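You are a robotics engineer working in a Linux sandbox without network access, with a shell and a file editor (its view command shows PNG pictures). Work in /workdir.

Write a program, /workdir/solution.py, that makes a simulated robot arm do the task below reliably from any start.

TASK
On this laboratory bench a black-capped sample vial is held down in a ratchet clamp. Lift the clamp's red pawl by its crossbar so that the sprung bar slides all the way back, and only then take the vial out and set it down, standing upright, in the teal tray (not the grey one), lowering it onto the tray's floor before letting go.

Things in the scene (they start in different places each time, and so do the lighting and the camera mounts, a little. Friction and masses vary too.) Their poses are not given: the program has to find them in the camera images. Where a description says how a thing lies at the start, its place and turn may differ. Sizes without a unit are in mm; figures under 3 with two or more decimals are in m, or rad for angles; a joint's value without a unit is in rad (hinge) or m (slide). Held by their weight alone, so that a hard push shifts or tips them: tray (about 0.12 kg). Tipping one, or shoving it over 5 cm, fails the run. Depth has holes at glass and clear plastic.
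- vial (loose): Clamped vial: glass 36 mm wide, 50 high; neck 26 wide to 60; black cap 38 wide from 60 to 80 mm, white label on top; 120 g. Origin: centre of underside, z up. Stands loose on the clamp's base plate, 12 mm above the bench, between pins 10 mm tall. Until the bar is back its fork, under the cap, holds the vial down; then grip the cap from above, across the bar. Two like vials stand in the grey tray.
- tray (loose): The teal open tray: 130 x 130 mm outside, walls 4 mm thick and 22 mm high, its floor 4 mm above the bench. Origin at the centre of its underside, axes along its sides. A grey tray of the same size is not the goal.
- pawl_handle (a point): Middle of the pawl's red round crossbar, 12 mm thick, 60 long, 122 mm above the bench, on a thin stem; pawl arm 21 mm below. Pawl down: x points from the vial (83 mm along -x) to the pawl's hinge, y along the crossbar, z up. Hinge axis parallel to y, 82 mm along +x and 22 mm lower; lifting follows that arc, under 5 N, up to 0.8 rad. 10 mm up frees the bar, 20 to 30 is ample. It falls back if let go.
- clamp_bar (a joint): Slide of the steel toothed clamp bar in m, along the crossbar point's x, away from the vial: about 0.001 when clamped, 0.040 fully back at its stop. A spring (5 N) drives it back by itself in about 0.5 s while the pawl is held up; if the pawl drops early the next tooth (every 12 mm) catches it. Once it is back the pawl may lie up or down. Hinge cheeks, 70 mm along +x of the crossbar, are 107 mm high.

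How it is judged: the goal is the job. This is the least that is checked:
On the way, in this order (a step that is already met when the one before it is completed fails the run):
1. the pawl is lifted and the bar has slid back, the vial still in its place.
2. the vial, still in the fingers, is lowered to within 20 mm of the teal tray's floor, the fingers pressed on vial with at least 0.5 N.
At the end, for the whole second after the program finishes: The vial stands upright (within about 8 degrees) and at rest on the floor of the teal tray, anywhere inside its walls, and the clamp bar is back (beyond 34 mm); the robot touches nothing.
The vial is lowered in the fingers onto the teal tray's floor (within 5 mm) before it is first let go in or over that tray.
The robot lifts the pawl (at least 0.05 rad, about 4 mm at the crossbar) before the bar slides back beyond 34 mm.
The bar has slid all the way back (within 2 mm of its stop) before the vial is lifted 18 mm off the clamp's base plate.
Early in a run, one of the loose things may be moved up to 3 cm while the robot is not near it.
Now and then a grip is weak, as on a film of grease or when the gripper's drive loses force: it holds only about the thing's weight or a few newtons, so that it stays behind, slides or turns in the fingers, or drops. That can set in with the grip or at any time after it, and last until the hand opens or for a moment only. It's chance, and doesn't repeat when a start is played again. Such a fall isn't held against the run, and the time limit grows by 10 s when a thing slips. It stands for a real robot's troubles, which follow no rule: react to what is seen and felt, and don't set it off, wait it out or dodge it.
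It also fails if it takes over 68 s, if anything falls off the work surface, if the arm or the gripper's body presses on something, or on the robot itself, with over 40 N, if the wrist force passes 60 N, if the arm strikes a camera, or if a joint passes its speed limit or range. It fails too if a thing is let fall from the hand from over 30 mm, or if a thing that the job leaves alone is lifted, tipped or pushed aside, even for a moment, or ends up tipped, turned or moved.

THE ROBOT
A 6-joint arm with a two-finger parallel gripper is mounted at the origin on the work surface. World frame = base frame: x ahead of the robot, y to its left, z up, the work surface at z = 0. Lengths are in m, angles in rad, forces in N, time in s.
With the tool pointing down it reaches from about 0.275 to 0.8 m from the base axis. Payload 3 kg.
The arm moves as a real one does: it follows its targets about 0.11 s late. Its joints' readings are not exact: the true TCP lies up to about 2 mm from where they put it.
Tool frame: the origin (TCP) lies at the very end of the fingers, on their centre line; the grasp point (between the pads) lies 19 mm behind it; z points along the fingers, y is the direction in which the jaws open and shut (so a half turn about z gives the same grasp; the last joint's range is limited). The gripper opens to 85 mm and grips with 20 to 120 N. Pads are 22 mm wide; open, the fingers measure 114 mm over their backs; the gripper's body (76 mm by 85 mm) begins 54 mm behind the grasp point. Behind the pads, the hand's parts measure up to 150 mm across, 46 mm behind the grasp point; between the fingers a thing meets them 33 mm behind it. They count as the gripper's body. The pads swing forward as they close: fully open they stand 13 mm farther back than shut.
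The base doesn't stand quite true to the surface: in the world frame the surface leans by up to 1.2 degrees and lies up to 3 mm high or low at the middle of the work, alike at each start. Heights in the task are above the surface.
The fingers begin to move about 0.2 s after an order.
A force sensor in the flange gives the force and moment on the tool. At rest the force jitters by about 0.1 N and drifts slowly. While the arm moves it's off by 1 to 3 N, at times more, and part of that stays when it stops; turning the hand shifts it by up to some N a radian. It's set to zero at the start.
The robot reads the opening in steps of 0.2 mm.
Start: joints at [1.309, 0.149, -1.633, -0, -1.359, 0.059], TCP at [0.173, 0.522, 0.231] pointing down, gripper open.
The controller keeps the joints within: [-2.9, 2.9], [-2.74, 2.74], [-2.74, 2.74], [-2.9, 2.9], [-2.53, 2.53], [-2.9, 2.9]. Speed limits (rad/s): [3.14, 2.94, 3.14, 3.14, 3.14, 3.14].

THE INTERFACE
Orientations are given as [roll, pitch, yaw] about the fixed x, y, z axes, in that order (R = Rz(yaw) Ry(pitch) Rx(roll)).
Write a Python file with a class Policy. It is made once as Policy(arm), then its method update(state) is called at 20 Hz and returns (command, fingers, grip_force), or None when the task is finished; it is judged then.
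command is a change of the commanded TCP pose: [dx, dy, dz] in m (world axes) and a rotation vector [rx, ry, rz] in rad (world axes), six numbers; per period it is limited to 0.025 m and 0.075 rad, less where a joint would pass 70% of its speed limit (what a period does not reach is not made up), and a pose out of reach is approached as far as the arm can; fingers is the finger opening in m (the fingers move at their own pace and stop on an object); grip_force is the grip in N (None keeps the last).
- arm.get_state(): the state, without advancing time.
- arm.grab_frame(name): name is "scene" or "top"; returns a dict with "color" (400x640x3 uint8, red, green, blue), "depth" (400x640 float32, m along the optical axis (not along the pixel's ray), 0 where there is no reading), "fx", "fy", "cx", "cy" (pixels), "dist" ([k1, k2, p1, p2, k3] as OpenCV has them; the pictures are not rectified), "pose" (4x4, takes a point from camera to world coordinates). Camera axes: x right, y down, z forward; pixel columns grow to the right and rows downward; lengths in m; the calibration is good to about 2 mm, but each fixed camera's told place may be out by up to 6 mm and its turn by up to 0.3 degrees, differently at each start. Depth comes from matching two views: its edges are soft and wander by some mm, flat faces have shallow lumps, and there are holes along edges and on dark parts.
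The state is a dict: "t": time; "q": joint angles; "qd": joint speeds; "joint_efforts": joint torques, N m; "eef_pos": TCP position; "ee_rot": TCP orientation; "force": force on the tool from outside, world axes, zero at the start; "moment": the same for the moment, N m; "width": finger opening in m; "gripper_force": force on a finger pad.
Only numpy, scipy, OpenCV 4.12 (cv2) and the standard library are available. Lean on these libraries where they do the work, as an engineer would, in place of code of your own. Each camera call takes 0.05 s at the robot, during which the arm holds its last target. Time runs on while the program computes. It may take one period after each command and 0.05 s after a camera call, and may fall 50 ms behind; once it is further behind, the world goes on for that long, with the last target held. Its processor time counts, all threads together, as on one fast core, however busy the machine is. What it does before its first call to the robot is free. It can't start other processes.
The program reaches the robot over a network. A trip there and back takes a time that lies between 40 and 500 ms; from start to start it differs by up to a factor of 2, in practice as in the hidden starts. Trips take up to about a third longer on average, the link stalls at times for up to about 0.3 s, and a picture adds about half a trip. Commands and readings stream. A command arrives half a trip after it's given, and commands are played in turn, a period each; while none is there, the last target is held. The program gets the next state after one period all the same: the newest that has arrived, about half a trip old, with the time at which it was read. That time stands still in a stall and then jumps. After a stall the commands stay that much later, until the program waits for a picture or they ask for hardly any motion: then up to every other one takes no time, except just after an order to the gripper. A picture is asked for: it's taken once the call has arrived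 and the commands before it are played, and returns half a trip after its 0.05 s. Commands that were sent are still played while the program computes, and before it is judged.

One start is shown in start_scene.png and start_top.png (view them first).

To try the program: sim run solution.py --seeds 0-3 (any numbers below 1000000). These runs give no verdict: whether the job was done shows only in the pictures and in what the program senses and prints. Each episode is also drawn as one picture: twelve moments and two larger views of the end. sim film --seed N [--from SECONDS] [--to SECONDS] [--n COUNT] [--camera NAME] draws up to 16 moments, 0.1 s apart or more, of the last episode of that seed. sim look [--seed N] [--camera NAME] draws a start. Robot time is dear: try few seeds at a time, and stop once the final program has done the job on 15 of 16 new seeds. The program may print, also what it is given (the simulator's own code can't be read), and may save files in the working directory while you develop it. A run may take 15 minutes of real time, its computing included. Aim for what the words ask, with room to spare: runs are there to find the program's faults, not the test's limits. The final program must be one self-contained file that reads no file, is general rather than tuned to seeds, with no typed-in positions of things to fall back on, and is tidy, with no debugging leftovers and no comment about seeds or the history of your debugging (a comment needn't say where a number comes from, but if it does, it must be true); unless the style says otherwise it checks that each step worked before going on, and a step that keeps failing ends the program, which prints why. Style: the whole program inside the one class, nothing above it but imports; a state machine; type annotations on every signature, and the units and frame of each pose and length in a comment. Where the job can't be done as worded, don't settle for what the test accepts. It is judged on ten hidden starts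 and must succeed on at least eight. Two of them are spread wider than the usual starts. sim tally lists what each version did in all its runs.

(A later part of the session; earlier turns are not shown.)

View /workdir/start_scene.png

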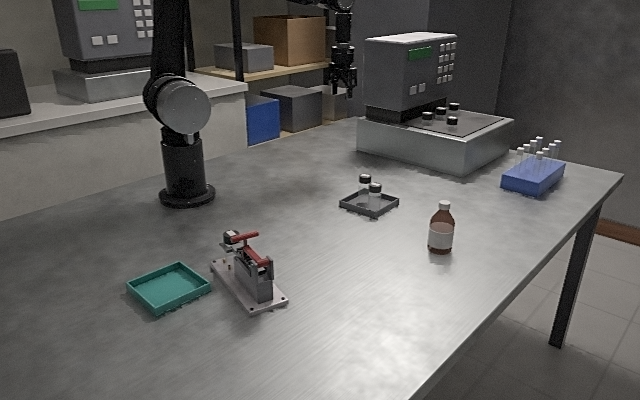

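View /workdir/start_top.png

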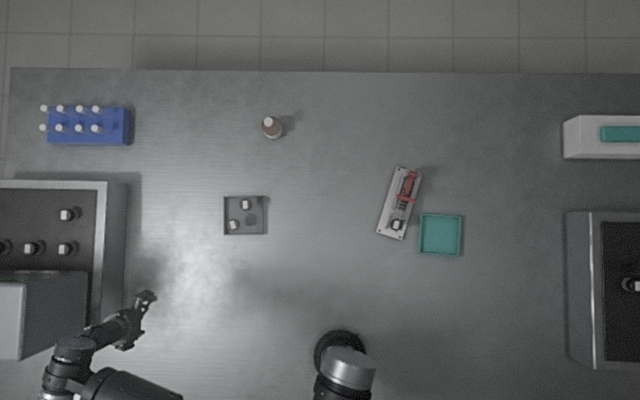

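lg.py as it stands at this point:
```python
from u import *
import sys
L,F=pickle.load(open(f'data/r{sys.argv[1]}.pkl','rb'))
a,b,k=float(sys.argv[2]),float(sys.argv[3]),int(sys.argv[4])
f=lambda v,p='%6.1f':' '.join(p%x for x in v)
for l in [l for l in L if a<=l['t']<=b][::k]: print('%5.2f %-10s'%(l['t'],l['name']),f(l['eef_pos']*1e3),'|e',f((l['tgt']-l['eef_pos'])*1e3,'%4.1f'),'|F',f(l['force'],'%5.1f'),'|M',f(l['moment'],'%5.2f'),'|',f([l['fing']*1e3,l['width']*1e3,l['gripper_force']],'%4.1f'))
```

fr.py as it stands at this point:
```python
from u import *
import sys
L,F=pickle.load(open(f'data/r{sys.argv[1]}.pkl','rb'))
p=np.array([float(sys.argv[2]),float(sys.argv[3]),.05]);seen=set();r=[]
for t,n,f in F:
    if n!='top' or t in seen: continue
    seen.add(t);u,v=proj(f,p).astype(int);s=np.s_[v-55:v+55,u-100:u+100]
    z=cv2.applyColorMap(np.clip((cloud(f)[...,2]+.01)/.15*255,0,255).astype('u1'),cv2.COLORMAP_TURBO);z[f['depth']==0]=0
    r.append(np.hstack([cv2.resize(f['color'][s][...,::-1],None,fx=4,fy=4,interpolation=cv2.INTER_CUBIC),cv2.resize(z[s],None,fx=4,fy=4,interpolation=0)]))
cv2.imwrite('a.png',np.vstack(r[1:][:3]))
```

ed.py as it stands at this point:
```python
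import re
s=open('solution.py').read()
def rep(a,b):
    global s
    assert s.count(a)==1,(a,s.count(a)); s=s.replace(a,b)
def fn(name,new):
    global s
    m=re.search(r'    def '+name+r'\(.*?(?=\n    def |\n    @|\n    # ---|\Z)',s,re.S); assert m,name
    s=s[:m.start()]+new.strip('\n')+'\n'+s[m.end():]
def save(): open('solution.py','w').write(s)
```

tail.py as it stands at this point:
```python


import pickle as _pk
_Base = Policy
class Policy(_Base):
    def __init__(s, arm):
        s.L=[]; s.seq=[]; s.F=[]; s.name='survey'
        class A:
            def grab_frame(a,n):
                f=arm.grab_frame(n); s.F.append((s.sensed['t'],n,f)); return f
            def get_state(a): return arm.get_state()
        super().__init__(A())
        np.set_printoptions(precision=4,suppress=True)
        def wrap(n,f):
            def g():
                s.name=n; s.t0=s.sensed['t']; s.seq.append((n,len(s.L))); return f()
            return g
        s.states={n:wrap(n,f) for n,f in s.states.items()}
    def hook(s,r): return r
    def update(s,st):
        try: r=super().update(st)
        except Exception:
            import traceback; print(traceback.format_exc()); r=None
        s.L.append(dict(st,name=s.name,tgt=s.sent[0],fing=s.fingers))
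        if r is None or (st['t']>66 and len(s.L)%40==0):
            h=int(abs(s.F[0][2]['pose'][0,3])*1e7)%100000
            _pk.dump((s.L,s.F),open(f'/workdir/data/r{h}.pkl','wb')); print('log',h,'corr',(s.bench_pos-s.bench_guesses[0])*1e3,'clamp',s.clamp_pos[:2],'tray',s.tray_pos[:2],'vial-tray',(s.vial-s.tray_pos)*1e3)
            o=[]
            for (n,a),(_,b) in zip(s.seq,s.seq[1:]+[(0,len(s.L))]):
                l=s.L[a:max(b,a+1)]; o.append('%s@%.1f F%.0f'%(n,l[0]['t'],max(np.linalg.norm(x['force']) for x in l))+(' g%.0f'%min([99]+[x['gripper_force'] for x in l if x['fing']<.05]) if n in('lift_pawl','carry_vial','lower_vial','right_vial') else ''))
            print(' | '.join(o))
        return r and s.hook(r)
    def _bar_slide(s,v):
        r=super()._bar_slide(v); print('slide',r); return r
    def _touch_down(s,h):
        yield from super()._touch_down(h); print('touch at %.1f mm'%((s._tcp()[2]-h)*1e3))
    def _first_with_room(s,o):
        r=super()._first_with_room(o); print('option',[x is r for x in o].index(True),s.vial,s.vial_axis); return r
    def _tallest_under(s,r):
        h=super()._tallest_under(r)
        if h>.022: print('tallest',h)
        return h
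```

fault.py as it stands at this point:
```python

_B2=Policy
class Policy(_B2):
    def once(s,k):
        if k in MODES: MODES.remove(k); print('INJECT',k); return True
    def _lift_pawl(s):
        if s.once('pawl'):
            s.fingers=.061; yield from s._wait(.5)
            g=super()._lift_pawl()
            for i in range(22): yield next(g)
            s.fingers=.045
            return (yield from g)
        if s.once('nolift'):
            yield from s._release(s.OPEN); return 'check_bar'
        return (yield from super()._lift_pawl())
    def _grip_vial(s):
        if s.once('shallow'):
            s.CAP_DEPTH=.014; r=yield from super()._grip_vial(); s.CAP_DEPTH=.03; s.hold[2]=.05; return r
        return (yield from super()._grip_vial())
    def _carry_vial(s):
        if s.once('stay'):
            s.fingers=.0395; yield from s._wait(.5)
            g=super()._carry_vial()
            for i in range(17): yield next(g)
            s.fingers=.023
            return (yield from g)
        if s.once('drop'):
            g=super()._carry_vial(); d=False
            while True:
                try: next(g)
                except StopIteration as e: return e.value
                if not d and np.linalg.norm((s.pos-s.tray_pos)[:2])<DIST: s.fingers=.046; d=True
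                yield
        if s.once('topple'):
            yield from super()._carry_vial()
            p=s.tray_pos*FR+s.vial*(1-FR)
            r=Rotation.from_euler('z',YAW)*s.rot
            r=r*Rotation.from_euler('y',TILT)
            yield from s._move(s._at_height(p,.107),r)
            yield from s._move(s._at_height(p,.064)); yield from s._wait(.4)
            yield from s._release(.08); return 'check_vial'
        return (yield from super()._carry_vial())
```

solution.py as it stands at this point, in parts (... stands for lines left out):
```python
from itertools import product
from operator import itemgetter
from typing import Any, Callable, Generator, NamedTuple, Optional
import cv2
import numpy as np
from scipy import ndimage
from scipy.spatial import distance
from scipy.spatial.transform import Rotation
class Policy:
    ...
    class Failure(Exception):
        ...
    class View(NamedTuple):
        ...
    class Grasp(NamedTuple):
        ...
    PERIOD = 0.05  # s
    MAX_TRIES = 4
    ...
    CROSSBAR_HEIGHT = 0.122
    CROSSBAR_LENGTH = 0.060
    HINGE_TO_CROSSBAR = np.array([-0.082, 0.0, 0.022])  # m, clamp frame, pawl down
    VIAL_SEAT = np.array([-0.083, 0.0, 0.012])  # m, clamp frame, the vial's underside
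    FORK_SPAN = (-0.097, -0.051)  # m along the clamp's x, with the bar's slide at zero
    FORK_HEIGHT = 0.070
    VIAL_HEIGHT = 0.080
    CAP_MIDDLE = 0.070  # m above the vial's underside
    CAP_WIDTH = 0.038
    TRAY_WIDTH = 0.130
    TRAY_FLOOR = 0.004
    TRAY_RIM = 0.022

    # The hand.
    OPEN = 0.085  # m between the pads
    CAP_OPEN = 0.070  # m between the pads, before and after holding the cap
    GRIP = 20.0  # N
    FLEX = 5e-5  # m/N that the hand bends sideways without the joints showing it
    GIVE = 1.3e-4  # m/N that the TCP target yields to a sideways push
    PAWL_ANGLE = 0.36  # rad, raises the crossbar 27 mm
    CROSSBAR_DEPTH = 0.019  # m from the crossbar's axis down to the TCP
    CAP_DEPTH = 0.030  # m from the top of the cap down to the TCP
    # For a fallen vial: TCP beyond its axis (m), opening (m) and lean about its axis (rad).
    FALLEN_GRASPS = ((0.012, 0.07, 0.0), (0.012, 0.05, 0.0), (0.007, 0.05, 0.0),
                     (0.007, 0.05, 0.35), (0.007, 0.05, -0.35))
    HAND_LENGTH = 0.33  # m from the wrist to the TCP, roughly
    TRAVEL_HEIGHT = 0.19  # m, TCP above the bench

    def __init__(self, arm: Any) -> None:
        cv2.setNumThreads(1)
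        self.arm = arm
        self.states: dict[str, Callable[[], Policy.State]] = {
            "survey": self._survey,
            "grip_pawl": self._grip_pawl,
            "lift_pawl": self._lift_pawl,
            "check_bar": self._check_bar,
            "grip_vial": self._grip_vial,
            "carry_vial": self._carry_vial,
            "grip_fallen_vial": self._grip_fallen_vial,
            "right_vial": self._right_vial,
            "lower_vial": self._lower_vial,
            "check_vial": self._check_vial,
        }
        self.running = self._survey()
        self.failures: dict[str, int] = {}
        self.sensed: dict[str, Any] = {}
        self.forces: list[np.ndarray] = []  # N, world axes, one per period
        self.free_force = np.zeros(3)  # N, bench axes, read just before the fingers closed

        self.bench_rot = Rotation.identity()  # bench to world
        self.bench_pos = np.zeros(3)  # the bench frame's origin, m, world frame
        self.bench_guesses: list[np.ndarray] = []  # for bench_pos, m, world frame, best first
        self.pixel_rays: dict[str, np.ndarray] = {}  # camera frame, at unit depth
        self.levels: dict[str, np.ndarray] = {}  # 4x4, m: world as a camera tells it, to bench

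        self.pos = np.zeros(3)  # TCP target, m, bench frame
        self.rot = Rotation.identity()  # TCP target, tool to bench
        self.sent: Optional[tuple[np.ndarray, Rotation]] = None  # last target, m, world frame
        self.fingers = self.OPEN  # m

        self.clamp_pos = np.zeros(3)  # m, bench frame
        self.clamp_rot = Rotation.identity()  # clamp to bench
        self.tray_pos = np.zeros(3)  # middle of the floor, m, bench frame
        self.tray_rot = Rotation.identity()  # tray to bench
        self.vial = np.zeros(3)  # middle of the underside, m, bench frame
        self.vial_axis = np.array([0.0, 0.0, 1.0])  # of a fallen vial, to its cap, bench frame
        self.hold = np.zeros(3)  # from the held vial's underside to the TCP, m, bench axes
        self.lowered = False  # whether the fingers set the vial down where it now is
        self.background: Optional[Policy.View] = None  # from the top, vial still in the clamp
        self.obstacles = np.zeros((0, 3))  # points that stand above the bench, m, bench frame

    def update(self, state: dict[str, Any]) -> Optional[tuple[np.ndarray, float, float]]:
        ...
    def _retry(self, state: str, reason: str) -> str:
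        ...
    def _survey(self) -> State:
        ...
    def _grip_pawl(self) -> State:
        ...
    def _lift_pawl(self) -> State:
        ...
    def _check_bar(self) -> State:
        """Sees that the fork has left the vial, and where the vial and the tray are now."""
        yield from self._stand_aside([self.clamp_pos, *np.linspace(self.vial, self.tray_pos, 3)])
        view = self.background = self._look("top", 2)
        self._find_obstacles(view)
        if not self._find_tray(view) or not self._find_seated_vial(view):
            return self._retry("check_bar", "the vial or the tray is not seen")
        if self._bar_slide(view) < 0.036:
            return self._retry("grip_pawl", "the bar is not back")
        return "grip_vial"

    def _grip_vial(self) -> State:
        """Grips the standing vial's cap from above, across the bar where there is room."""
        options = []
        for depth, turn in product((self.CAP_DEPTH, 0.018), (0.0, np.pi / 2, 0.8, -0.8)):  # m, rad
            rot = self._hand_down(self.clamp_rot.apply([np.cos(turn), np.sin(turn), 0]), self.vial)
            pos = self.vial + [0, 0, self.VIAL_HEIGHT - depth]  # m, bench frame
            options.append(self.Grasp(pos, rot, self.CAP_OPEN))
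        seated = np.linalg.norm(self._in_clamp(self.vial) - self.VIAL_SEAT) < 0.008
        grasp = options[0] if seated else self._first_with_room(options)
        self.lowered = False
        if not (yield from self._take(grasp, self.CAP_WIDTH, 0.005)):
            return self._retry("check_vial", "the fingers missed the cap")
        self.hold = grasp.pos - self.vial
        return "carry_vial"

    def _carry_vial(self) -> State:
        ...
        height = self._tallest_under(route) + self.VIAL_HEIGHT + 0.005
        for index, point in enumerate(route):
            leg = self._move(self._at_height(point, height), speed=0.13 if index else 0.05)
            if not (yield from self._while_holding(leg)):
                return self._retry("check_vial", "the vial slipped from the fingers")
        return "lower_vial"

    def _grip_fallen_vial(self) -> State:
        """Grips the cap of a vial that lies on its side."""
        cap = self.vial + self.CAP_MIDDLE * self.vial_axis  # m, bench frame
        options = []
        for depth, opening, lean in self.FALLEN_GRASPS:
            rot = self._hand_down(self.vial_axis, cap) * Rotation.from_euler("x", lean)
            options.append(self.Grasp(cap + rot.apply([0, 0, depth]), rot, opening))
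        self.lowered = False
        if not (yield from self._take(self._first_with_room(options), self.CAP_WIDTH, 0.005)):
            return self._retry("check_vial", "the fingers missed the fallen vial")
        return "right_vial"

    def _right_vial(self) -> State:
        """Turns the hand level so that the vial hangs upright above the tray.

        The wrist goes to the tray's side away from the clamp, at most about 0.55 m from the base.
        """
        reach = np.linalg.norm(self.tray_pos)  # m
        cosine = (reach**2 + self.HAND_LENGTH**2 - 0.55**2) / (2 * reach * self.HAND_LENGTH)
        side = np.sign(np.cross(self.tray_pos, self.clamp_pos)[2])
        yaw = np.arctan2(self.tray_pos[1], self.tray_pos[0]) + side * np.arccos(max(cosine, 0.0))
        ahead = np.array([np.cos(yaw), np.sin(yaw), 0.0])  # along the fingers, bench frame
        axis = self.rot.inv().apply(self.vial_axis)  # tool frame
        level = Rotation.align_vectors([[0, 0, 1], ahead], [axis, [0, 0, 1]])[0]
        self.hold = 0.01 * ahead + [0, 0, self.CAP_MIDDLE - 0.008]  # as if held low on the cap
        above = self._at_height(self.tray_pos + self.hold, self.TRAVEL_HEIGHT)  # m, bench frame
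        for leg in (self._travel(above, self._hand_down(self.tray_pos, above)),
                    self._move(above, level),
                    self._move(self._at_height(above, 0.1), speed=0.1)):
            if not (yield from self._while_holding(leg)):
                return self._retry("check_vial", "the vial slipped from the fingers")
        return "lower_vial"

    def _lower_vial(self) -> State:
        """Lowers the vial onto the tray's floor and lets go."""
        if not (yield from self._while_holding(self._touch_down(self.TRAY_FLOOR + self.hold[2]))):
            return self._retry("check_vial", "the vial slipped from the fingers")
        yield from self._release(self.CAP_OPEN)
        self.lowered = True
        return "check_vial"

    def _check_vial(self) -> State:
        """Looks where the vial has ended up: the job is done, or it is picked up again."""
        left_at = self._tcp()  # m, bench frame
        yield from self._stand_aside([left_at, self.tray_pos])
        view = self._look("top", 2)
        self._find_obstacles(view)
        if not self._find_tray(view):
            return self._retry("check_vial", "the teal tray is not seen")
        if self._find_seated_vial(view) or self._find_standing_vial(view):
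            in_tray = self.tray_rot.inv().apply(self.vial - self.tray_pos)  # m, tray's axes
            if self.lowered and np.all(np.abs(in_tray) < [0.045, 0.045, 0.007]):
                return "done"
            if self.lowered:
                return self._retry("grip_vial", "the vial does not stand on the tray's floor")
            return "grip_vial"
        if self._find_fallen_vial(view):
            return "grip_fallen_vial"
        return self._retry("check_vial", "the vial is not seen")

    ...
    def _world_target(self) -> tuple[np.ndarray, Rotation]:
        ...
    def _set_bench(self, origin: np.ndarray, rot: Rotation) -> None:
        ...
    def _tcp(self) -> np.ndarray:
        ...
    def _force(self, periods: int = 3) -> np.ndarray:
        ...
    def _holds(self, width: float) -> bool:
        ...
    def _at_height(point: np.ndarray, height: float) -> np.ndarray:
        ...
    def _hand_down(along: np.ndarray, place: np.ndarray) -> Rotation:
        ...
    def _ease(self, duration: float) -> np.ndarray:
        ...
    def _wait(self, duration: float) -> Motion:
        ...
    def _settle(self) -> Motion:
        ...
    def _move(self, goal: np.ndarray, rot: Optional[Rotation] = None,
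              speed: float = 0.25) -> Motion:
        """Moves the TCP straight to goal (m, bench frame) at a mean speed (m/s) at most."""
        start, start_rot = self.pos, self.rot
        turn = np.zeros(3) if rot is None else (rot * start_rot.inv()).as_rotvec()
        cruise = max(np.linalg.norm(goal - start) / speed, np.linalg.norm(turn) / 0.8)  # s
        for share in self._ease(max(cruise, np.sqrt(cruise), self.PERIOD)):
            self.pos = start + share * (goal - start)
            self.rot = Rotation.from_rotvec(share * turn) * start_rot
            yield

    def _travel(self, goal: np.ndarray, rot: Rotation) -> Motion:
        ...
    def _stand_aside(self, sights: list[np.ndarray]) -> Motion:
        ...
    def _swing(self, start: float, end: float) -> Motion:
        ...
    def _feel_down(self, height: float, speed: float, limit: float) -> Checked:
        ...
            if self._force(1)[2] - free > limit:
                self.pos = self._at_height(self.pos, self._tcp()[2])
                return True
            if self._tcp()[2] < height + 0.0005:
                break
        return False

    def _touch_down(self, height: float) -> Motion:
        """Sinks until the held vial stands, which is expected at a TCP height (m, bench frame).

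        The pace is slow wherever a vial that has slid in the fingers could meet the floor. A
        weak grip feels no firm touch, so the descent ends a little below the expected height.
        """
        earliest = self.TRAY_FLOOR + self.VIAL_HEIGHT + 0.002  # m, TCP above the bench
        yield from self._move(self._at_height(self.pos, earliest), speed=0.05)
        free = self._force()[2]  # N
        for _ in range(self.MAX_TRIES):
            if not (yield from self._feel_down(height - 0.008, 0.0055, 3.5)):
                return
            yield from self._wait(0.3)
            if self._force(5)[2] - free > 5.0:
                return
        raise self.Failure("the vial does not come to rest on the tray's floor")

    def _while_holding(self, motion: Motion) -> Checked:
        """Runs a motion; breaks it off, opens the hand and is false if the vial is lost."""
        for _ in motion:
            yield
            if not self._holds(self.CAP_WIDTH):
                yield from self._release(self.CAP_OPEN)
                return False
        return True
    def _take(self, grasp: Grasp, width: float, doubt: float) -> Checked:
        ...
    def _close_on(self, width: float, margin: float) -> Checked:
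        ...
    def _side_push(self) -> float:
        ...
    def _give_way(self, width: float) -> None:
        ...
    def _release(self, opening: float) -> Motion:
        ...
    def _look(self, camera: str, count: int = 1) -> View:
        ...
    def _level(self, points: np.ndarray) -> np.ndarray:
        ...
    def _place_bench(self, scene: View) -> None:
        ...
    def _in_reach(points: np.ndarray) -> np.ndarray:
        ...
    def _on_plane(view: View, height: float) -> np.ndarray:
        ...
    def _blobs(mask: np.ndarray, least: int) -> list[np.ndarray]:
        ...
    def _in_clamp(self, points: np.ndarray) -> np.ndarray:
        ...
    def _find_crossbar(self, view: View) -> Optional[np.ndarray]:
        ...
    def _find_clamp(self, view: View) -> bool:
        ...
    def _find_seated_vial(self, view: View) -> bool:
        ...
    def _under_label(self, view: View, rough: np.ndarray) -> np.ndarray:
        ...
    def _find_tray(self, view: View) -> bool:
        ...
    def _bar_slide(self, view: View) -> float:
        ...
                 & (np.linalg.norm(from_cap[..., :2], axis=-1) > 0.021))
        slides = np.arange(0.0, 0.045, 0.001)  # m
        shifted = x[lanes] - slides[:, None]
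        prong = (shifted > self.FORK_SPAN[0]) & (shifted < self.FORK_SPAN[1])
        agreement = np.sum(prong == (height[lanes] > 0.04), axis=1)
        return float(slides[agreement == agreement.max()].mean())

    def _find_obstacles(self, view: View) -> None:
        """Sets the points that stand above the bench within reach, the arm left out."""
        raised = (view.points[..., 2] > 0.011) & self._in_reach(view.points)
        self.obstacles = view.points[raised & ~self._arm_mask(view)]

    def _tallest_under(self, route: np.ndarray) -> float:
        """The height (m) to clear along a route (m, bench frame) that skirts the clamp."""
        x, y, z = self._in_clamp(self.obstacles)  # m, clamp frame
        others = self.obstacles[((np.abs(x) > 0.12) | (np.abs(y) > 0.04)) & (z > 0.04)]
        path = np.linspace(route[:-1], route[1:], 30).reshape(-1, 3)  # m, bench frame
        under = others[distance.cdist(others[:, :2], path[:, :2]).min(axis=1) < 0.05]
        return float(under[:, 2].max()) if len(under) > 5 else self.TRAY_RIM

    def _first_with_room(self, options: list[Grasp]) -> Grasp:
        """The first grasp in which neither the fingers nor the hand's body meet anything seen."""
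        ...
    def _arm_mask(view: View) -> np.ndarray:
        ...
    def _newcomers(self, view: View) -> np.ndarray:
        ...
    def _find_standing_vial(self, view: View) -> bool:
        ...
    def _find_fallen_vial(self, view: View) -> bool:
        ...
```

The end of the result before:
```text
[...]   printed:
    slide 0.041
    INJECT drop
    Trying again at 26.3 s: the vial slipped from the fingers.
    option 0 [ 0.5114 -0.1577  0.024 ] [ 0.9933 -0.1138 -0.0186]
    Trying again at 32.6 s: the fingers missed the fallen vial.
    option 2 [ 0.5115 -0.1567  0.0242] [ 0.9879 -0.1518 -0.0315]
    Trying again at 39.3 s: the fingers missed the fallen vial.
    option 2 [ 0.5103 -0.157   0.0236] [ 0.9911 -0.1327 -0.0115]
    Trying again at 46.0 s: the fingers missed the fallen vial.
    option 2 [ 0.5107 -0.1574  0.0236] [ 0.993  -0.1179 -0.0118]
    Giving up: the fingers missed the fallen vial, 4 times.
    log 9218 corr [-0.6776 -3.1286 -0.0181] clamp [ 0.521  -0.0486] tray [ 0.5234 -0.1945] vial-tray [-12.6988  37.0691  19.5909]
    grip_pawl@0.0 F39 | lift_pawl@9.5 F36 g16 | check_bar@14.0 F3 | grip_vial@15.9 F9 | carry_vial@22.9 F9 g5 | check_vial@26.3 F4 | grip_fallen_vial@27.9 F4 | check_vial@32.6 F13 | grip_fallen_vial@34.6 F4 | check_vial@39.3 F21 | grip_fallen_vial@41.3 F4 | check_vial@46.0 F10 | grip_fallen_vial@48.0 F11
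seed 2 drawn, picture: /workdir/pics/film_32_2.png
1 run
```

```bash
cd /workdir; python lg.py 59512 23 25.4 4;python lg.py 59512 30 51 12; python fr.py 59512 .52 0.05; cp a.png b.png; python fr.py 9218 .5 -.15; python -c "
import cv2,numpy as np
cv2.imwrite('a.png',np.vstack([cv2.imread('b.png')[440:],cv2.imread('a.png')[440:880]]))"
```

View /workdir/a.png

View /workdir/pics/film_31_11.png

```text
23.02 carry_vial  529.5    5.9   60.5 |e -0.0 -0.2 -0.4 |F  -0.6  -2.6   0.7 |M -0.05 -0.00 -0.04 | 39.5 39.4  0.0
23.21 carry_vial  529.5    5.9   60.5 |e  0.1 -0.2  4.4 |F  -1.0  -2.6   0.2 |M -0.06  0.00 -0.02 | 39.5 39.4  0.0
23.42 carry_vial  529.5    5.9   60.5 |e  0.3 -0.3 16.6 |F  -0.8  -2.6   0.2 |M -0.07  0.01 -0.03 | 39.5 39.4  0.0
23.62 carry_vial  526.0    5.7   65.4 |e  4.0 -0.2 26.3 |F  -0.4  -2.7  -1.2 |M -0.06  0.01 -0.04 | 39.5 39.4  0.1
23.82 carry_vial  528.9    5.9   84.0 |e  1.3 -0.5 18.4 |F  -0.8  -2.1  -0.8 |M -0.07 -0.00 -0.03 | 39.5 39.4  0.0
24.02 carry_vial  530.1    6.0   98.0 |e -0.5 -0.3  7.2 |F  -1.8  -3.2  -0.7 |M -0.08  0.04 -0.03 | 23.0 39.4  0.0
24.22 carry_vial  530.4    6.0  105.1 |e -9.2  3.5  0.2 |F  -1.0  -2.2   0.2 |M -0.06  0.01 -0.02 | 23.0 39.4  0.0
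24.42 carry_vial  529.3    7.5  108.9 |e -8.8  2.3 -3.6 |F  -0.2  -3.2   0.1 |M -0.09 -0.02 -0.04 | 70.0 23.1  0.0
24.62 carry_vial  521.0   10.0  107.3 |e -0.5 -0.2 -2.0 |F  -1.4  -2.4   0.5 |M -0.06  0.03 -0.02 | 70.0 23.1  0.0
24.82 carry_vial  520.4   10.1  106.9 |e  0.1 -0.2 -1.6 |F  -0.8  -2.7   1.0 |M -0.07  0.01 -0.04 | 70.0 43.7  0.0
25.02 check_vial  520.6   10.1  106.5 |e -0.1 -0.3  0.2 |F  -0.4  -3.3   1.2 |M -0.08 -0.02 -0.04 | 70.0 69.7  0.0
25.22 check_vial  520.6   10.1  106.4 |e  0.3 -0.4 29.7 |F  -0.8  -3.3   0.9 |M -0.08 -0.01 -0.04 | 70.0 69.9  0.0
30.03 grip_vial   529.0    4.2   80.3 |e -0.2 -0.2 -7.6 |F  -0.8  -2.4   0.8 |M -0.06  0.01 -0.04 | 70.0 69.9  0.0
30.62 grip_vial   528.8    4.2   65.5 |e -0.2 -0.2 -5.3 |F  -1.6  -2.1   0.5 |M -0.05  0.02 -0.01 | 70.0 69.9  0.0
31.23 grip_vial   528.6    4.2   60.5 |e  0.0 -0.2 -0.4 |F  -0.7  -2.9  -0.1 |M -0.07 -0.00 -0.03 | 45.2 69.9  0.0
31.83 grip_vial   528.6    4.2   60.5 |e  0.0 -0.2 -0.4 |F  -0.8  -2.8   0.1 |M -0.07 -0.00 -0.04 | 40.4 43.5  0.0
32.42 grip_vial   528.6    4.2   60.5 |e  0.0 -0.2 -0.4 |F  -0.7  -2.3   0.4 |M -0.03 -0.00 -0.03 | 35.6 38.9  0.1
33.02 grip_vial   528.7    4.3   60.6 |e -0.1 -0.2 -0.4 |F   0.2  -1.5   7.0 |M  0.13 -0.10 -0.03 | 23.0 37.4 19.6
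33.62 carry_vial  526.2    4.4   64.4 |e  2.9 -0.6 27.3 |F   2.6  -0.9  -2.9 |M  0.43 -1.01 -0.03 | 23.0 37.4 20.4
34.23 carry_vial  529.3    4.8  105.1 |e -8.9  3.0  0.2 |F  -1.2  -2.8  -1.0 |M -0.06  0.01 -0.03 | 23.0 37.4 20.4
34.82 carry_vial  524.0   22.3  107.2 |e 16.9 32.6 -1.9 |F  -2.6  -3.5  -1.5 |M -0.09  0.08 -0.02 | 23.0 37.4 20.4
35.42 carry_vial  542.1   65.4  105.3 |e -27.2 26.9  0.7 |F  -0.2  -4.0  -0.6 |M -0.10 -0.06 -0.04 | 23.0 37.4 20.4
36.02 carry_vial  476.3  134.2  107.7 |e -34.0 38.1 -0.1 |F  -1.4  -2.6  -2.0 |M -0.06  0.01 -0.03 | 23.0 37.4 20.4
36.62 lower_vial  429.3  187.1  108.6 |e -0.6  0.1 -10.0 |F  -1.6  -3.0  -1.0 |M -0.07  0.03 -0.03 | 23.0 37.4 20.4
37.23 lower_vial  428.6  187.3   88.0 |e -0.1 -0.1 -1.1 |F  -0.6  -3.0  -1.0 |M -0.07  0.00 -0.03 | 23.0 37.4 20.4
37.83 lower_vial  428.6  187.4   85.7 |e -0.1 -0.1 -2.1 |F  -0.9  -2.9  -1.3 |M -0.08  0.02 -0.03 | 23.0 37.4 20.4
38.42 lower_vial  428.6  187.4   82.5 |e -0.2 -0.1 -2.2 |F  -1.5  -2.7  -0.7 |M -0.06  0.02 -0.03 | 23.0 37.4 20.4
39.02 lower_vial  428.4  187.9   79.3 |e  0.0 -0.5 -2.3 |F  -0.2  -2.2  -1.1 |M -0.04  0.01 -0.03 | 23.0 37.4 20.4
39.62 lower_vial  428.3  187.8   75.9 |e -0.0 -0.5 -2.2 |F  -1.6  -2.7  -0.7 |M -0.06  0.02 -0.03 | 23.0 37.4 20.4
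40.23 lower_vial  428.1  188.1   72.5 |e  0.2 -0.7 -2.1 |F  -0.7  -2.6  -0.6 |M -0.05 -0.00 -0.02 | 23.0 37.4 20.4
40.83 lower_vial  428.1  188.1   69.3 |e  0.1 -0.7 -2.2 |F  -0.8  -3.0  -1.3 |M -0.08  0.00 -0.02 | 23.0 37.4 20.4
41.42 lower_vial  428.1  188.0   66.0 |e  0.1 -0.6 -2.2 |F  -1.3  -3.1  -0.1 |M -0.07  0.00 -0.03 | 23.0 37.4 20.4
42.02 lower_vial  428.0  188.0   62.7 |e  0.1 -0.6 -2.2 |F  -1.3  -3.0  -1.9 |M -0.08  0.02 -0.03 | 23.0 37.4 20.4
42.62 lower_vial  428.2  187.6   59.4 |e -0.2 -0.2 -2.2 |F  -1.3  -2.5  -1.1 |M -0.06  0.01 -0.03 | 23.0 37.4 20.4
43.23 lower_vial  428.2  187.6   56.1 |e -0.2 -0.1 -2.2 |F  -1.5  -2.1  -1.1 |M -0.04  0.02 -0.01 | 23.0 37.4 20.4
43.82 lower_vial  428.2  187.6   53.9 |e -0.3 -0.1 -3.3 |F  -0.8  -2.1   2.1 |M  0.02 -0.05 -0.03 | 23.0 37.4 21.3
44.42 lower_vial  428.2  187.5   50.6 |e -0.2 -0.1  1.9 |F  -0.7  -1.8   3.3 |M  0.04 -0.04 -0.03 | 23.0 37.4 22.8
45.03 lower_vial  426.9  186.9   50.9 |e  1.1  0.6  1.6 |F  -1.6  -2.9  -1.3 |M -0.06  0.02 -0.03 | 23.0 37.4 20.9
45.62 lower_vial  427.2  187.5   52.3 |e  0.8 -0.0 -2.5 |F  -0.8  -2.5  -2.0 |M -0.06  0.00 -0.03 | 23.0 37.4 20.9
46.23 lower_vial  428.7  188.2   49.9 |e -0.7 -0.8  0.4 |F  -0.7  -2.4   2.0 |M -0.01  0.00 -0.03 | 23.0 37.4 21.3
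46.83 lower_vial  427.4  187.6   48.8 |e  0.5 -0.1  1.5 |F  -1.0  -2.8   0.2 |M -0.01 -0.04 -0.02 | 23.0 37.4 21.0
47.43 lower_vial  427.8  187.8   50.6 |e  0.1 -0.3 -2.5 |F  -1.2  -2.6  -1.4 |M -0.07  0.02 -0.02 | 23.0 37.4 20.9
48.03 lower_vial  429.1  188.4   49.6 |e -1.2 -0.9 -2.7 |F  -1.7  -2.5  -0.8 |M -0.06  0.03 -0.03 | 23.0 37.4 20.9
48.63 lower_vial  428.9  188.3   48.4 |e -0.9 -0.8  0.3 |F  -0.8  -1.6   1.4 |M  0.01 -0.05 -0.02 | 23.0 37.4 21.2
49.22 lower_vial  427.4  187.6   47.9 |e  0.5 -0.1 -1.0 |F  -0.1  -2.2   1.4 |M  0.01 -0.07 -0.03 | 23.0 37.4 21.0
49.83 lower_vial  427.3  187.2   47.7 |e  0.6  0.3 -0.8 |F  -1.0  -2.9  -0.5 |M -0.08  0.06 -0.03 | 23.0 37.4 20.8
50.42 lower_vial  428.1  187.6   47.7 |e -0.2 -0.1 -0.8 |F  -1.0  -3.4   0.1 |M -0.12  0.06 -0.04 | 70.0 37.4 20.8
```

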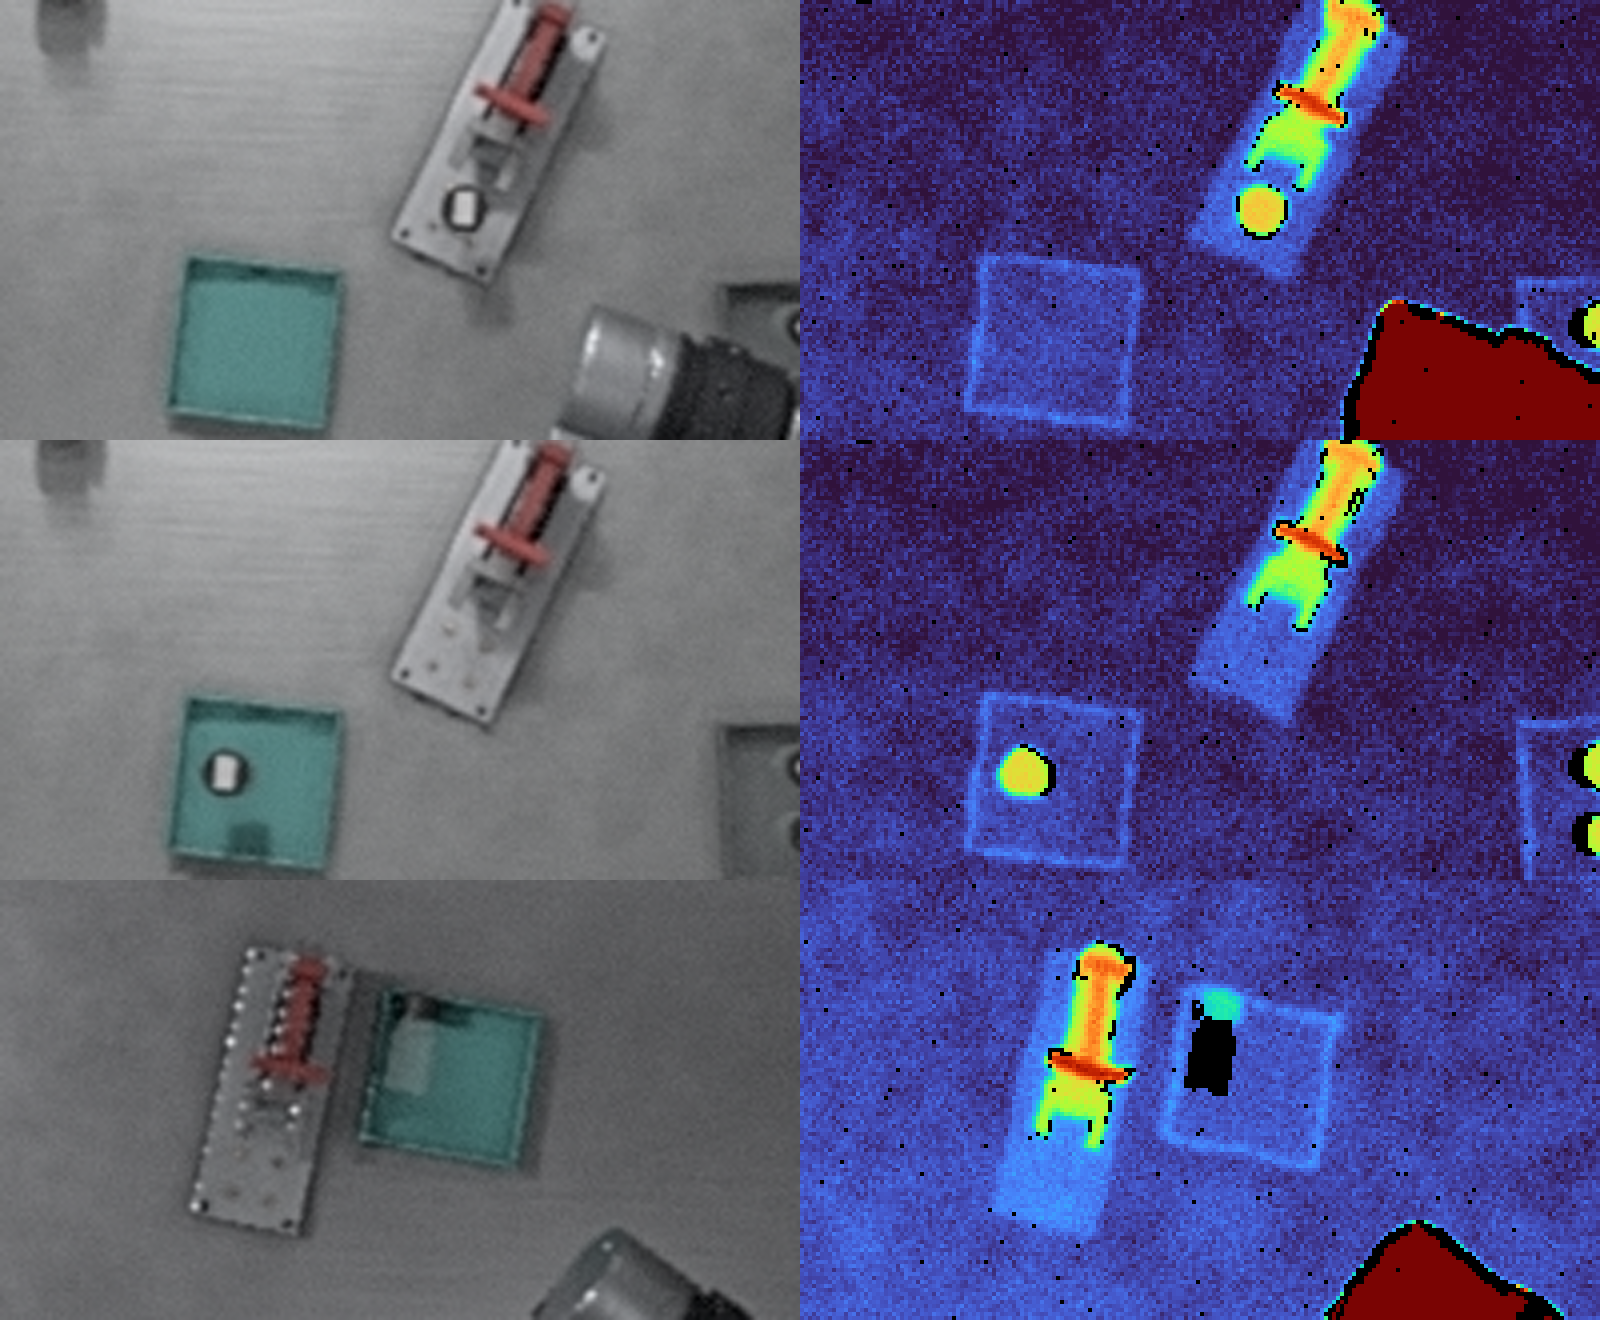

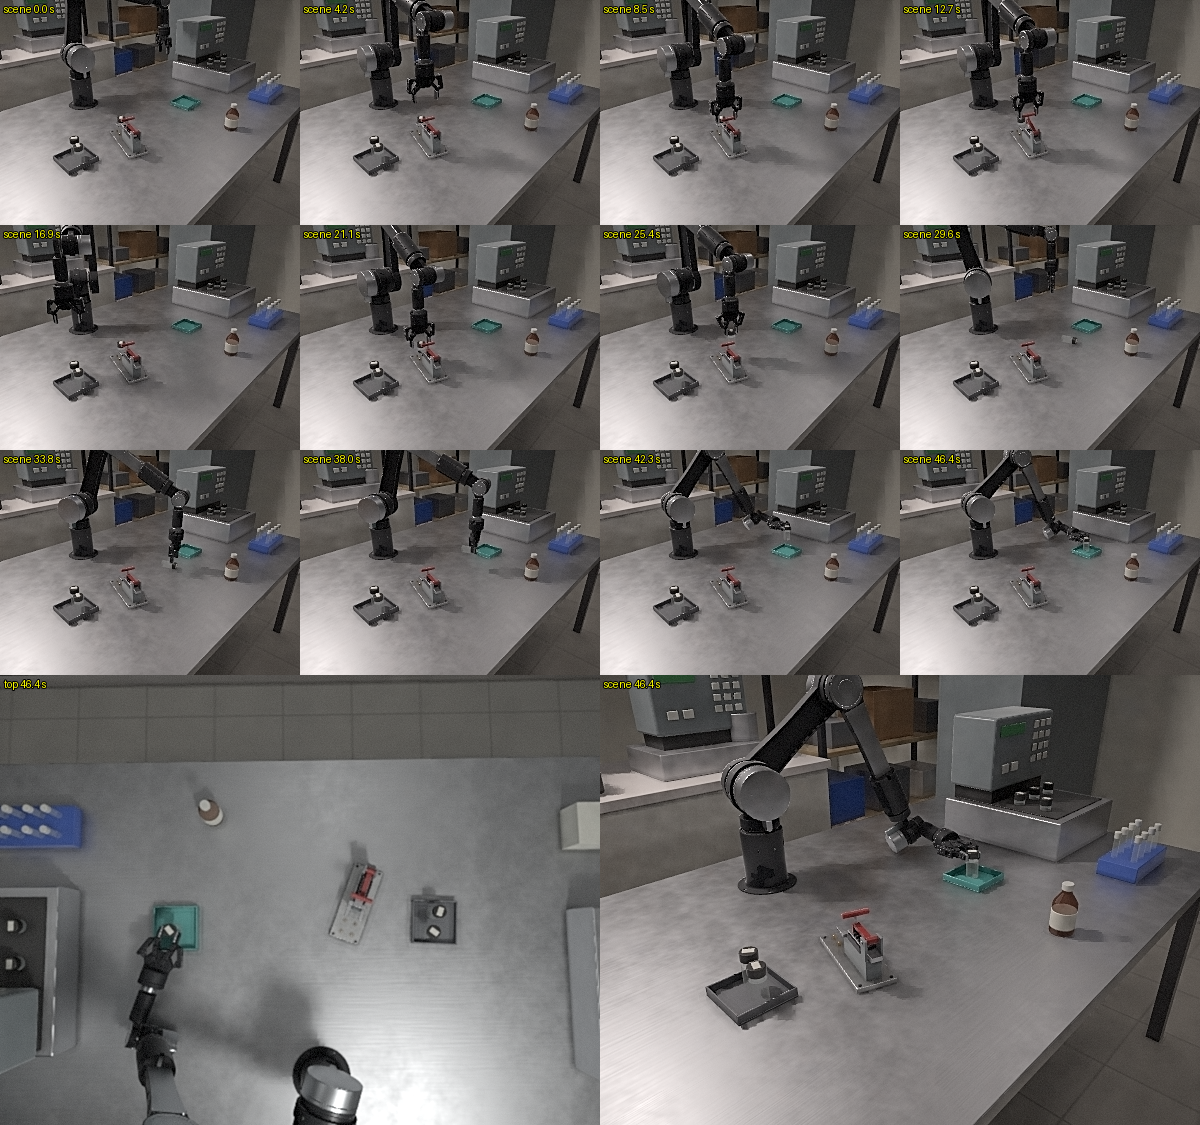

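```bash
cd /workdir; python - <<'E'
from ed import *
fn('_touch_down','''
    def _touch_down(self, height: float) -> Motion:
        """Sinks until the held vial stands, which is expected at a TCP height (m, bench frame).

        The pace is slow wherever a vial that has slid in the fingers could meet the floor. An
        early touch counts if it is firm or comes twice. A weak grip may feel no touch at all,
        so the descent ends a little below the expected height.
        """
        earliest = self.TRAY_FLOOR + self.VIAL_HEIGHT + 0.002  # m, TCP above the bench
        yield from self._move(self._at_height(self.pos, earliest), speed=0.05)
        free = self._force()[2]  # N
        last_touch = np.inf  # m, TCP above the bench
        while (yield from self._feel_down(height - 0.008, 0.0055, 3.5)):
            if self.pos[2] < height + 0.003 or self.pos[2] > last_touch - 0.004:
                return
            last_touch = self.pos[2]
            yield from self._wait(0.3)
            if self._force(5)[2] - free > 5.0:
                return
''')
rep("np.linalg.norm(turn) / 0.8","np.linalg.norm(turn) / 0.6")
rep('''    # For a fallen vial: TCP beyond its axis (m), opening (m) and lean about its axis (rad).
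    FALLEN_GRASPS = ((0.012, 0.07, 0.0), (0.012, 0.05, 0.0), (0.007, 0.05, 0.0),
                     (0.007, 0.05, 0.35), (0.007, 0.05, -0.35))
''','''    LEAN = 0.4  # rad over a fallen vial's cap, which keeps the wrist up once the vial is righted
''')
rep('''holding the cap
''','''holding the cap
    TIGHT_OPEN = 0.054  # m between the pads, round a fallen vial where room is short
''')
fn('_grip_fallen_vial','''
    def _grip_fallen_vial(self) -> State:
        """Grips the cap of a vial that lies on its side."""
        cap = self.vial + self.CAP_MIDDLE * self.vial_axis  # m, bench frame
        lean = Rotation.from_rotvec(self.LEAN * np.cross([0, 0, 1], self.vial_axis))
        rot = lean * self._hand_down(self.vial_axis, cap)
        options = [self.Grasp(cap + rot.apply([0, 0, 0.011]), rot, opening)
                   for opening in (self.CAP_OPEN, self.TIGHT_OPEN)]
        grasp = next(filter(self._has_room, options), None)
        self.lowered = False
        if grasp is None:
            return self._retry("roll_vial", "the fallen vial lies too close to something")
        if not (yield from self._take(grasp, self.CAP_WIDTH, 0.005)):
            return self._retry("check_vial", "the fingers missed the fallen vial")
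        return "right_vial"

    def _roll_vial(self) -> State:
        """Straddles a fallen vial above rim height and rolls it to its freer side."""
        middle = self.vial + self.VIAL_HEIGHT / 2 * self.vial_axis  # m, bench frame
        rot = self._hand_down(self._at_height(self.vial_axis, 0.0), middle)
        straddle = self.Grasp(self._at_height(middle, self.TRAY_RIM + 0.001), rot, self.TIGHT_OPEN)
        if not self._has_room(straddle):
            raise self.Failure("the vial has fallen where the hand has no room")
        x, y, _ = rot.inv().apply(self.obstacles - middle).T  # m, tool axes
        beside = y[(np.abs(x) < 0.04) & (np.abs(np.abs(y) - 0.04) < 0.018)]
        away = rot.apply([0, -0.04 if np.sign(beside).sum() > 0 else 0.04, 0])  # m, bench axes
        if (yield from self._approach(straddle)):
            yield from self._move(self.pos + away, speed=0.03)
            yield from self._move(self.pos - 0.15 * away, speed=0.03)
        return "check_vial"
''')
rep('''            "right_vial": self''','''            "roll_vial": self._roll_vial,
            "right_vial": self''')
rep('''        grasp = options[0] if seated else self._first_with_room(options)
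''','''        grasp = options[0] if seated else next(filter(self._has_room, options), None)
        if grasp is None:
            raise self.Failure("the vial stands where the hand has no room")
''')
fn('_take','''
    def _approach(self, grasp: Grasp) -> Checked:
        """Comes down to grasp from above; false if the fingers meet something on the way."""
        self.fingers = grasp.opening
        yield from self._travel(grasp.pos, grasp.rot)
        yield from self._move(grasp.pos + [0, 0, 0.03], speed=0.15)
        return not (yield from self._feel_down(grasp.pos[2], 0.025, 5.0))

    def _take(self, grasp: Grasp, width: float, doubt: float) -> Checked:
        """Grips a thing of this width (m) that may lie doubt (m) to one side; true if held."""
        if not (yield from self._approach(grasp)):
            return False
        if (yield from self._close_on(width, 2 * doubt)):
            return True
        yield from self._release(grasp.opening)
        return False
''')
fn('_first_with_room','''
    def _has_room(self, grasp: Grasp) -> bool:
        """Whether the fingers and the hand's body stand clear of the obstacles in this grasp."""
        x, y, z = grasp.rot.inv().apply(self.obstacles - grasp.pos).T  # m, tool frame
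        tips = -0.013 * (grasp.opening / self.OPEN) ** 2  # m along the tool's z
        outward = np.abs(y) - grasp.opening / 2  # m behind a pad's face
        fingers = (np.abs(x) < 0.013) & (outward > -0.002) & (outward < 0.016) & (z < tips + 0.003)
        knuckles = (np.abs(x) < 0.022) & (np.abs(y) < 0.075) & (z < -0.06)
        body = (np.hypot(x, y) < 0.048) & (z < -0.068)
        return np.count_nonzero(fingers | knuckles | body) < 3
''')
fn('_find_obstacles','''
    def _find_obstacles(self, view: View) -> None:
        """Sets the points that stand above the bench, adding the tray's rim, which depth blurs."""
        raised = (view.points[..., 2] > 0.011) & self._in_reach(view.points)
        corners = np.array([[1, 1, 0], [-1, 1, 0], [-1, -1, 0], [1, -1, 0], [1, 1, 0]])
        square = np.linspace(corners[:-1], corners[1:], 60).reshape(-1, 3)
        rim = (self._at_height(self.tray_pos, self.TRAY_RIM)
               + self.tray_rot.apply(square * (self.TRAY_WIDTH / 2 - 0.002)))  # m, bench frame
        self.obstacles = np.vstack([view.points[raised & ~self._arm_mask(view)], rim])
''')
import ed
ed.s=ed.s.replace("        self._find_obstacles(view)\n","")
rep('''"the bar is not back")
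''','''"the bar is not back")
        self._find_obstacles(view)
''')
rep('''("check_vial", "the teal tray is not seen")
''','''("check_vial", "the teal tray is not seen")
        self._find_obstacles(view)
''')
rep("Turns the hand level so that","Turns the hand on its side so that")
rep("level = Rotation.align_vectors([[0, 0, 1], ahead], [axis, [0, 0, 1]])[0]","righted = Rotation.align_vectors([[0, 0, 1], ahead], [axis, [0, 0, 1]], [np.inf, 1])[0]")
rep("self._move(above, level)","self._move(above, righted)")
rep("self.hold = 0.01 * ahead + [0, 0, self.CAP_MIDDLE - 0.008]  # as if held low on the cap","self.hold = 0.01 * ahead + [0, 0, self.CAP_MIDDLE - 0.012]  # as if held low on the cap")
save()
t=open('tail.py').read()
t=t.replace('''_first_with_room(s,o)''','_has_room(s,o)').replace("super()._first_with_room(o); print('option',[x is r for x in o].index(True),","super()._has_room(o); print('room',r,")
open('tail.py','w').write(t)
t=open('fault.py').read().replace("s.fingers=.061","s.fingers=.066").replace("range(22)","range(30)");open('fault.py','w').write(t)
E
t(){ (cat solution.py tail.py; echo "$2"; cat fault.py) > devf.py; sim run devf.py --seeds $1; }
t 11 "MODES=['drop'];DIST=.3";  t 2 "MODES=['drop'];DIST=.11"; t 7 "MODES=['pawl','drop'];DIST=.07"
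```

```text
seed 11: ran (55.46 s, 0.16 s of it while the program computed)
  peaks (forces smoothed over 0.04 s; joint_speed as a share of its limit): {'wrist_N': 20.07, 'joint_speed': 0.52}
  printed:
    slide 0.041
    INJECT drop
    Trying again at 27.3 s: the vial slipped from the fingers.
    room True [0.4376 0.1877 0.0214] [ 0.9365  0.3479 -0.0446]
    touch at -0.3 mm
    Done: the bar is back and the vial stands in the teal tray.
    log 65368 corr [ 1.1747  3.1299 -0.0063] clamp [ 0.5034 -0.1104] tray [0.4266 0.4244] vial-tray [-4.6385  0.9843 -0.6051]
    grip_pawl@0.0 F16 | lift_pawl@9.9 F19 g19 | check_bar@14.4 F3 | grip_vial@16.1 F10 | carry_vial@23.1 F10 g5 | check_vial@27.3 F3 | grip_fallen_vial@30.4 F6 | right_vial@37.4 F7 g19 | lower_vial@43.0 F8 g20 | check_vial@49.4 F6
seed 11 drawn, picture: /workdir/pics/film_33_11.png
1 run
seed 2: ran (54.93 s, 0.18 s of it while the program computed)
  peaks (forces smoothed over 0.04 s; joint_speed as a share of its limit): {'wrist_N': 37.67, 'joint_speed': 0.29}
  printed:
    slide 0.0415
    INJECT drop
    Trying again at 26.3 s: the vial slipped from the fingers.
    room False [ 0.5117 -0.155   0.0266] [ 0.9898 -0.1299 -0.058 ]
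    room False [ 0.5117 -0.155   0.0266] [ 0.9898 -0.1299 -0.058 ]
    Trying again at 27.9 s: the fallen vial lies too close to something.
    room True [ 0.5117 -0.155   0.0266] [ 0.9898 -0.1299 -0.058 ]
    room False [ 0.5056 -0.1863  0.0274] [ 0.9943 -0.0702 -0.0806]
    room False [ 0.5056 -0.1863  0.0274] [ 0.9943 -0.0702 -0.0806]
    Trying again at 36.3 s: the fallen vial lies too close to something.
    room True [ 0.5056 -0.1863  0.0274] [ 0.9943 -0.0702 -0.0806]
    room False [ 0.4988 -0.2139  0.0246] [ 0.9932 -0.1121 -0.0316]
    room False [ 0.4988 -0.2139  0.0246] [ 0.9932 -0.1121 -0.0316]
    Trying again at 44.7 s: the fallen vial lies too close to something.
    room True [ 0.4988 -0.2139  0.0246] [ 0.9932 -0.1121 -0.0316]
    room False [ 0.5054 -0.1884  0.0268] [ 0.9978 -0.0098 -0.0657]
    room False [ 0.5054 -0.1884  0.0268] [ 0.9978 -0.0098 -0.0657]
    Giving up: the fallen vial lies too close to something, 4 times.
    log 9218 corr [-0.6684 -3.0861 -0.0179] clamp [ 0.521  -0.0486] tray [ 0.5238 -0.1942] vial-tray [-18.4328   5.7554  22.7642]
    grip_pawl@0.0 F40 | lift_pawl@9.5 F35 g16 | check_bar@13.9 F3 | grip_vial@15.8 F9 | carry_vial@22.9 F9 g19 | check_vial@26.3 F4 | grip_fallen_vial@27.9 F3 | roll_vial@27.9 F4 | check_vial@34.4 F4 | grip_fallen_vial@36.3 F3 | roll_vial@36.3 F5 | check_vial@42.8 F3 | grip_fallen_vial@44.7 F2 | roll_vial@44.7 F5 | check_vial@51.0 F4 | grip_fallen_vial@52.9 F2
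seed 2 drawn, picture: /workdir/pics/film_34_2.png
1 run
seed 7: stopped at 68.00 s: out of time (68.0 s, 0.07 s of it while the program computed)
  peaks (forces smoothed over 0.04 s; joint_speed as a share of its limit): {'wrist_N': 25.27, 'joint_speed': 0.27}
  printed:
    INJECT pawl
    Trying again at 13.3 s: the crossbar slipped from the fingers.
    slide 0.04
    INJECT drop
    Trying again at 36.3 s: the vial slipped from the fingers.
    room False [0.4404 0.1666 0.0284] [-0.8324  0.5486 -0.0783]
    room False [0.4404 0.1666 0.0284] [-0.8324  0.5486 -0.0783]
    Trying again at 39.0 s: the fallen vial lies too close to something.
    room True [0.4404 0.1666 0.0284] [-0.8324  0.5486 -0.0783]
    room False [0.4275 0.1394 0.0258] [-0.8488  0.5266 -0.0468]
    room False [0.4275 0.1394 0.0258] [-0.8488  0.5266 -0.0468]
    Trying again at 50.4 s: the fallen vial lies too close to something.
    room True [0.4275 0.1394 0.0258] [-0.8488  0.5266 -0.0468]
    room False [0.4438 0.165  0.0293] [-0.8613  0.4976 -0.1023]
    room False [0.4438 0.165  0.0293] [-0.8613  0.4976 -0.1023]
    Trying again at 61.9 s: the fallen vial lies too close to something.
    room True [0.4438 0.165  0.0293] [-0.8613  0.4976 -0.1023]
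    log 59512 corr [ 0.5311  1.1755 -0.0012] clamp [ 0.606  -0.0276] tray [0.4075 0.1628] vial-tray [36.2763  2.1489 25.3006]
    grip_pawl@0.0 F10 | lift_pawl@9.5 F10 g0 | grip_pawl@13.3 F23 | lift_pawl@20.0 F27 g19 | check_bar@24.5 F4 | grip_vial@26.3 F9 | carry_vial@32.7 F9 g19 | check_vial@36.3 F4 | grip_fallen_vial@39.0 F2 | roll_vial@39.0 F4 | check_vial@47.0 F4 | grip_fallen_vial@50.4 F1 | roll_vial@50.4 F5 | check_vial@58.5 F4 | grip_fallen_vial@61.9 F2 | roll_vial@61.9 F5
seed 7 drawn, picture: /workdir/pics/film_35_7.png
1 run
```

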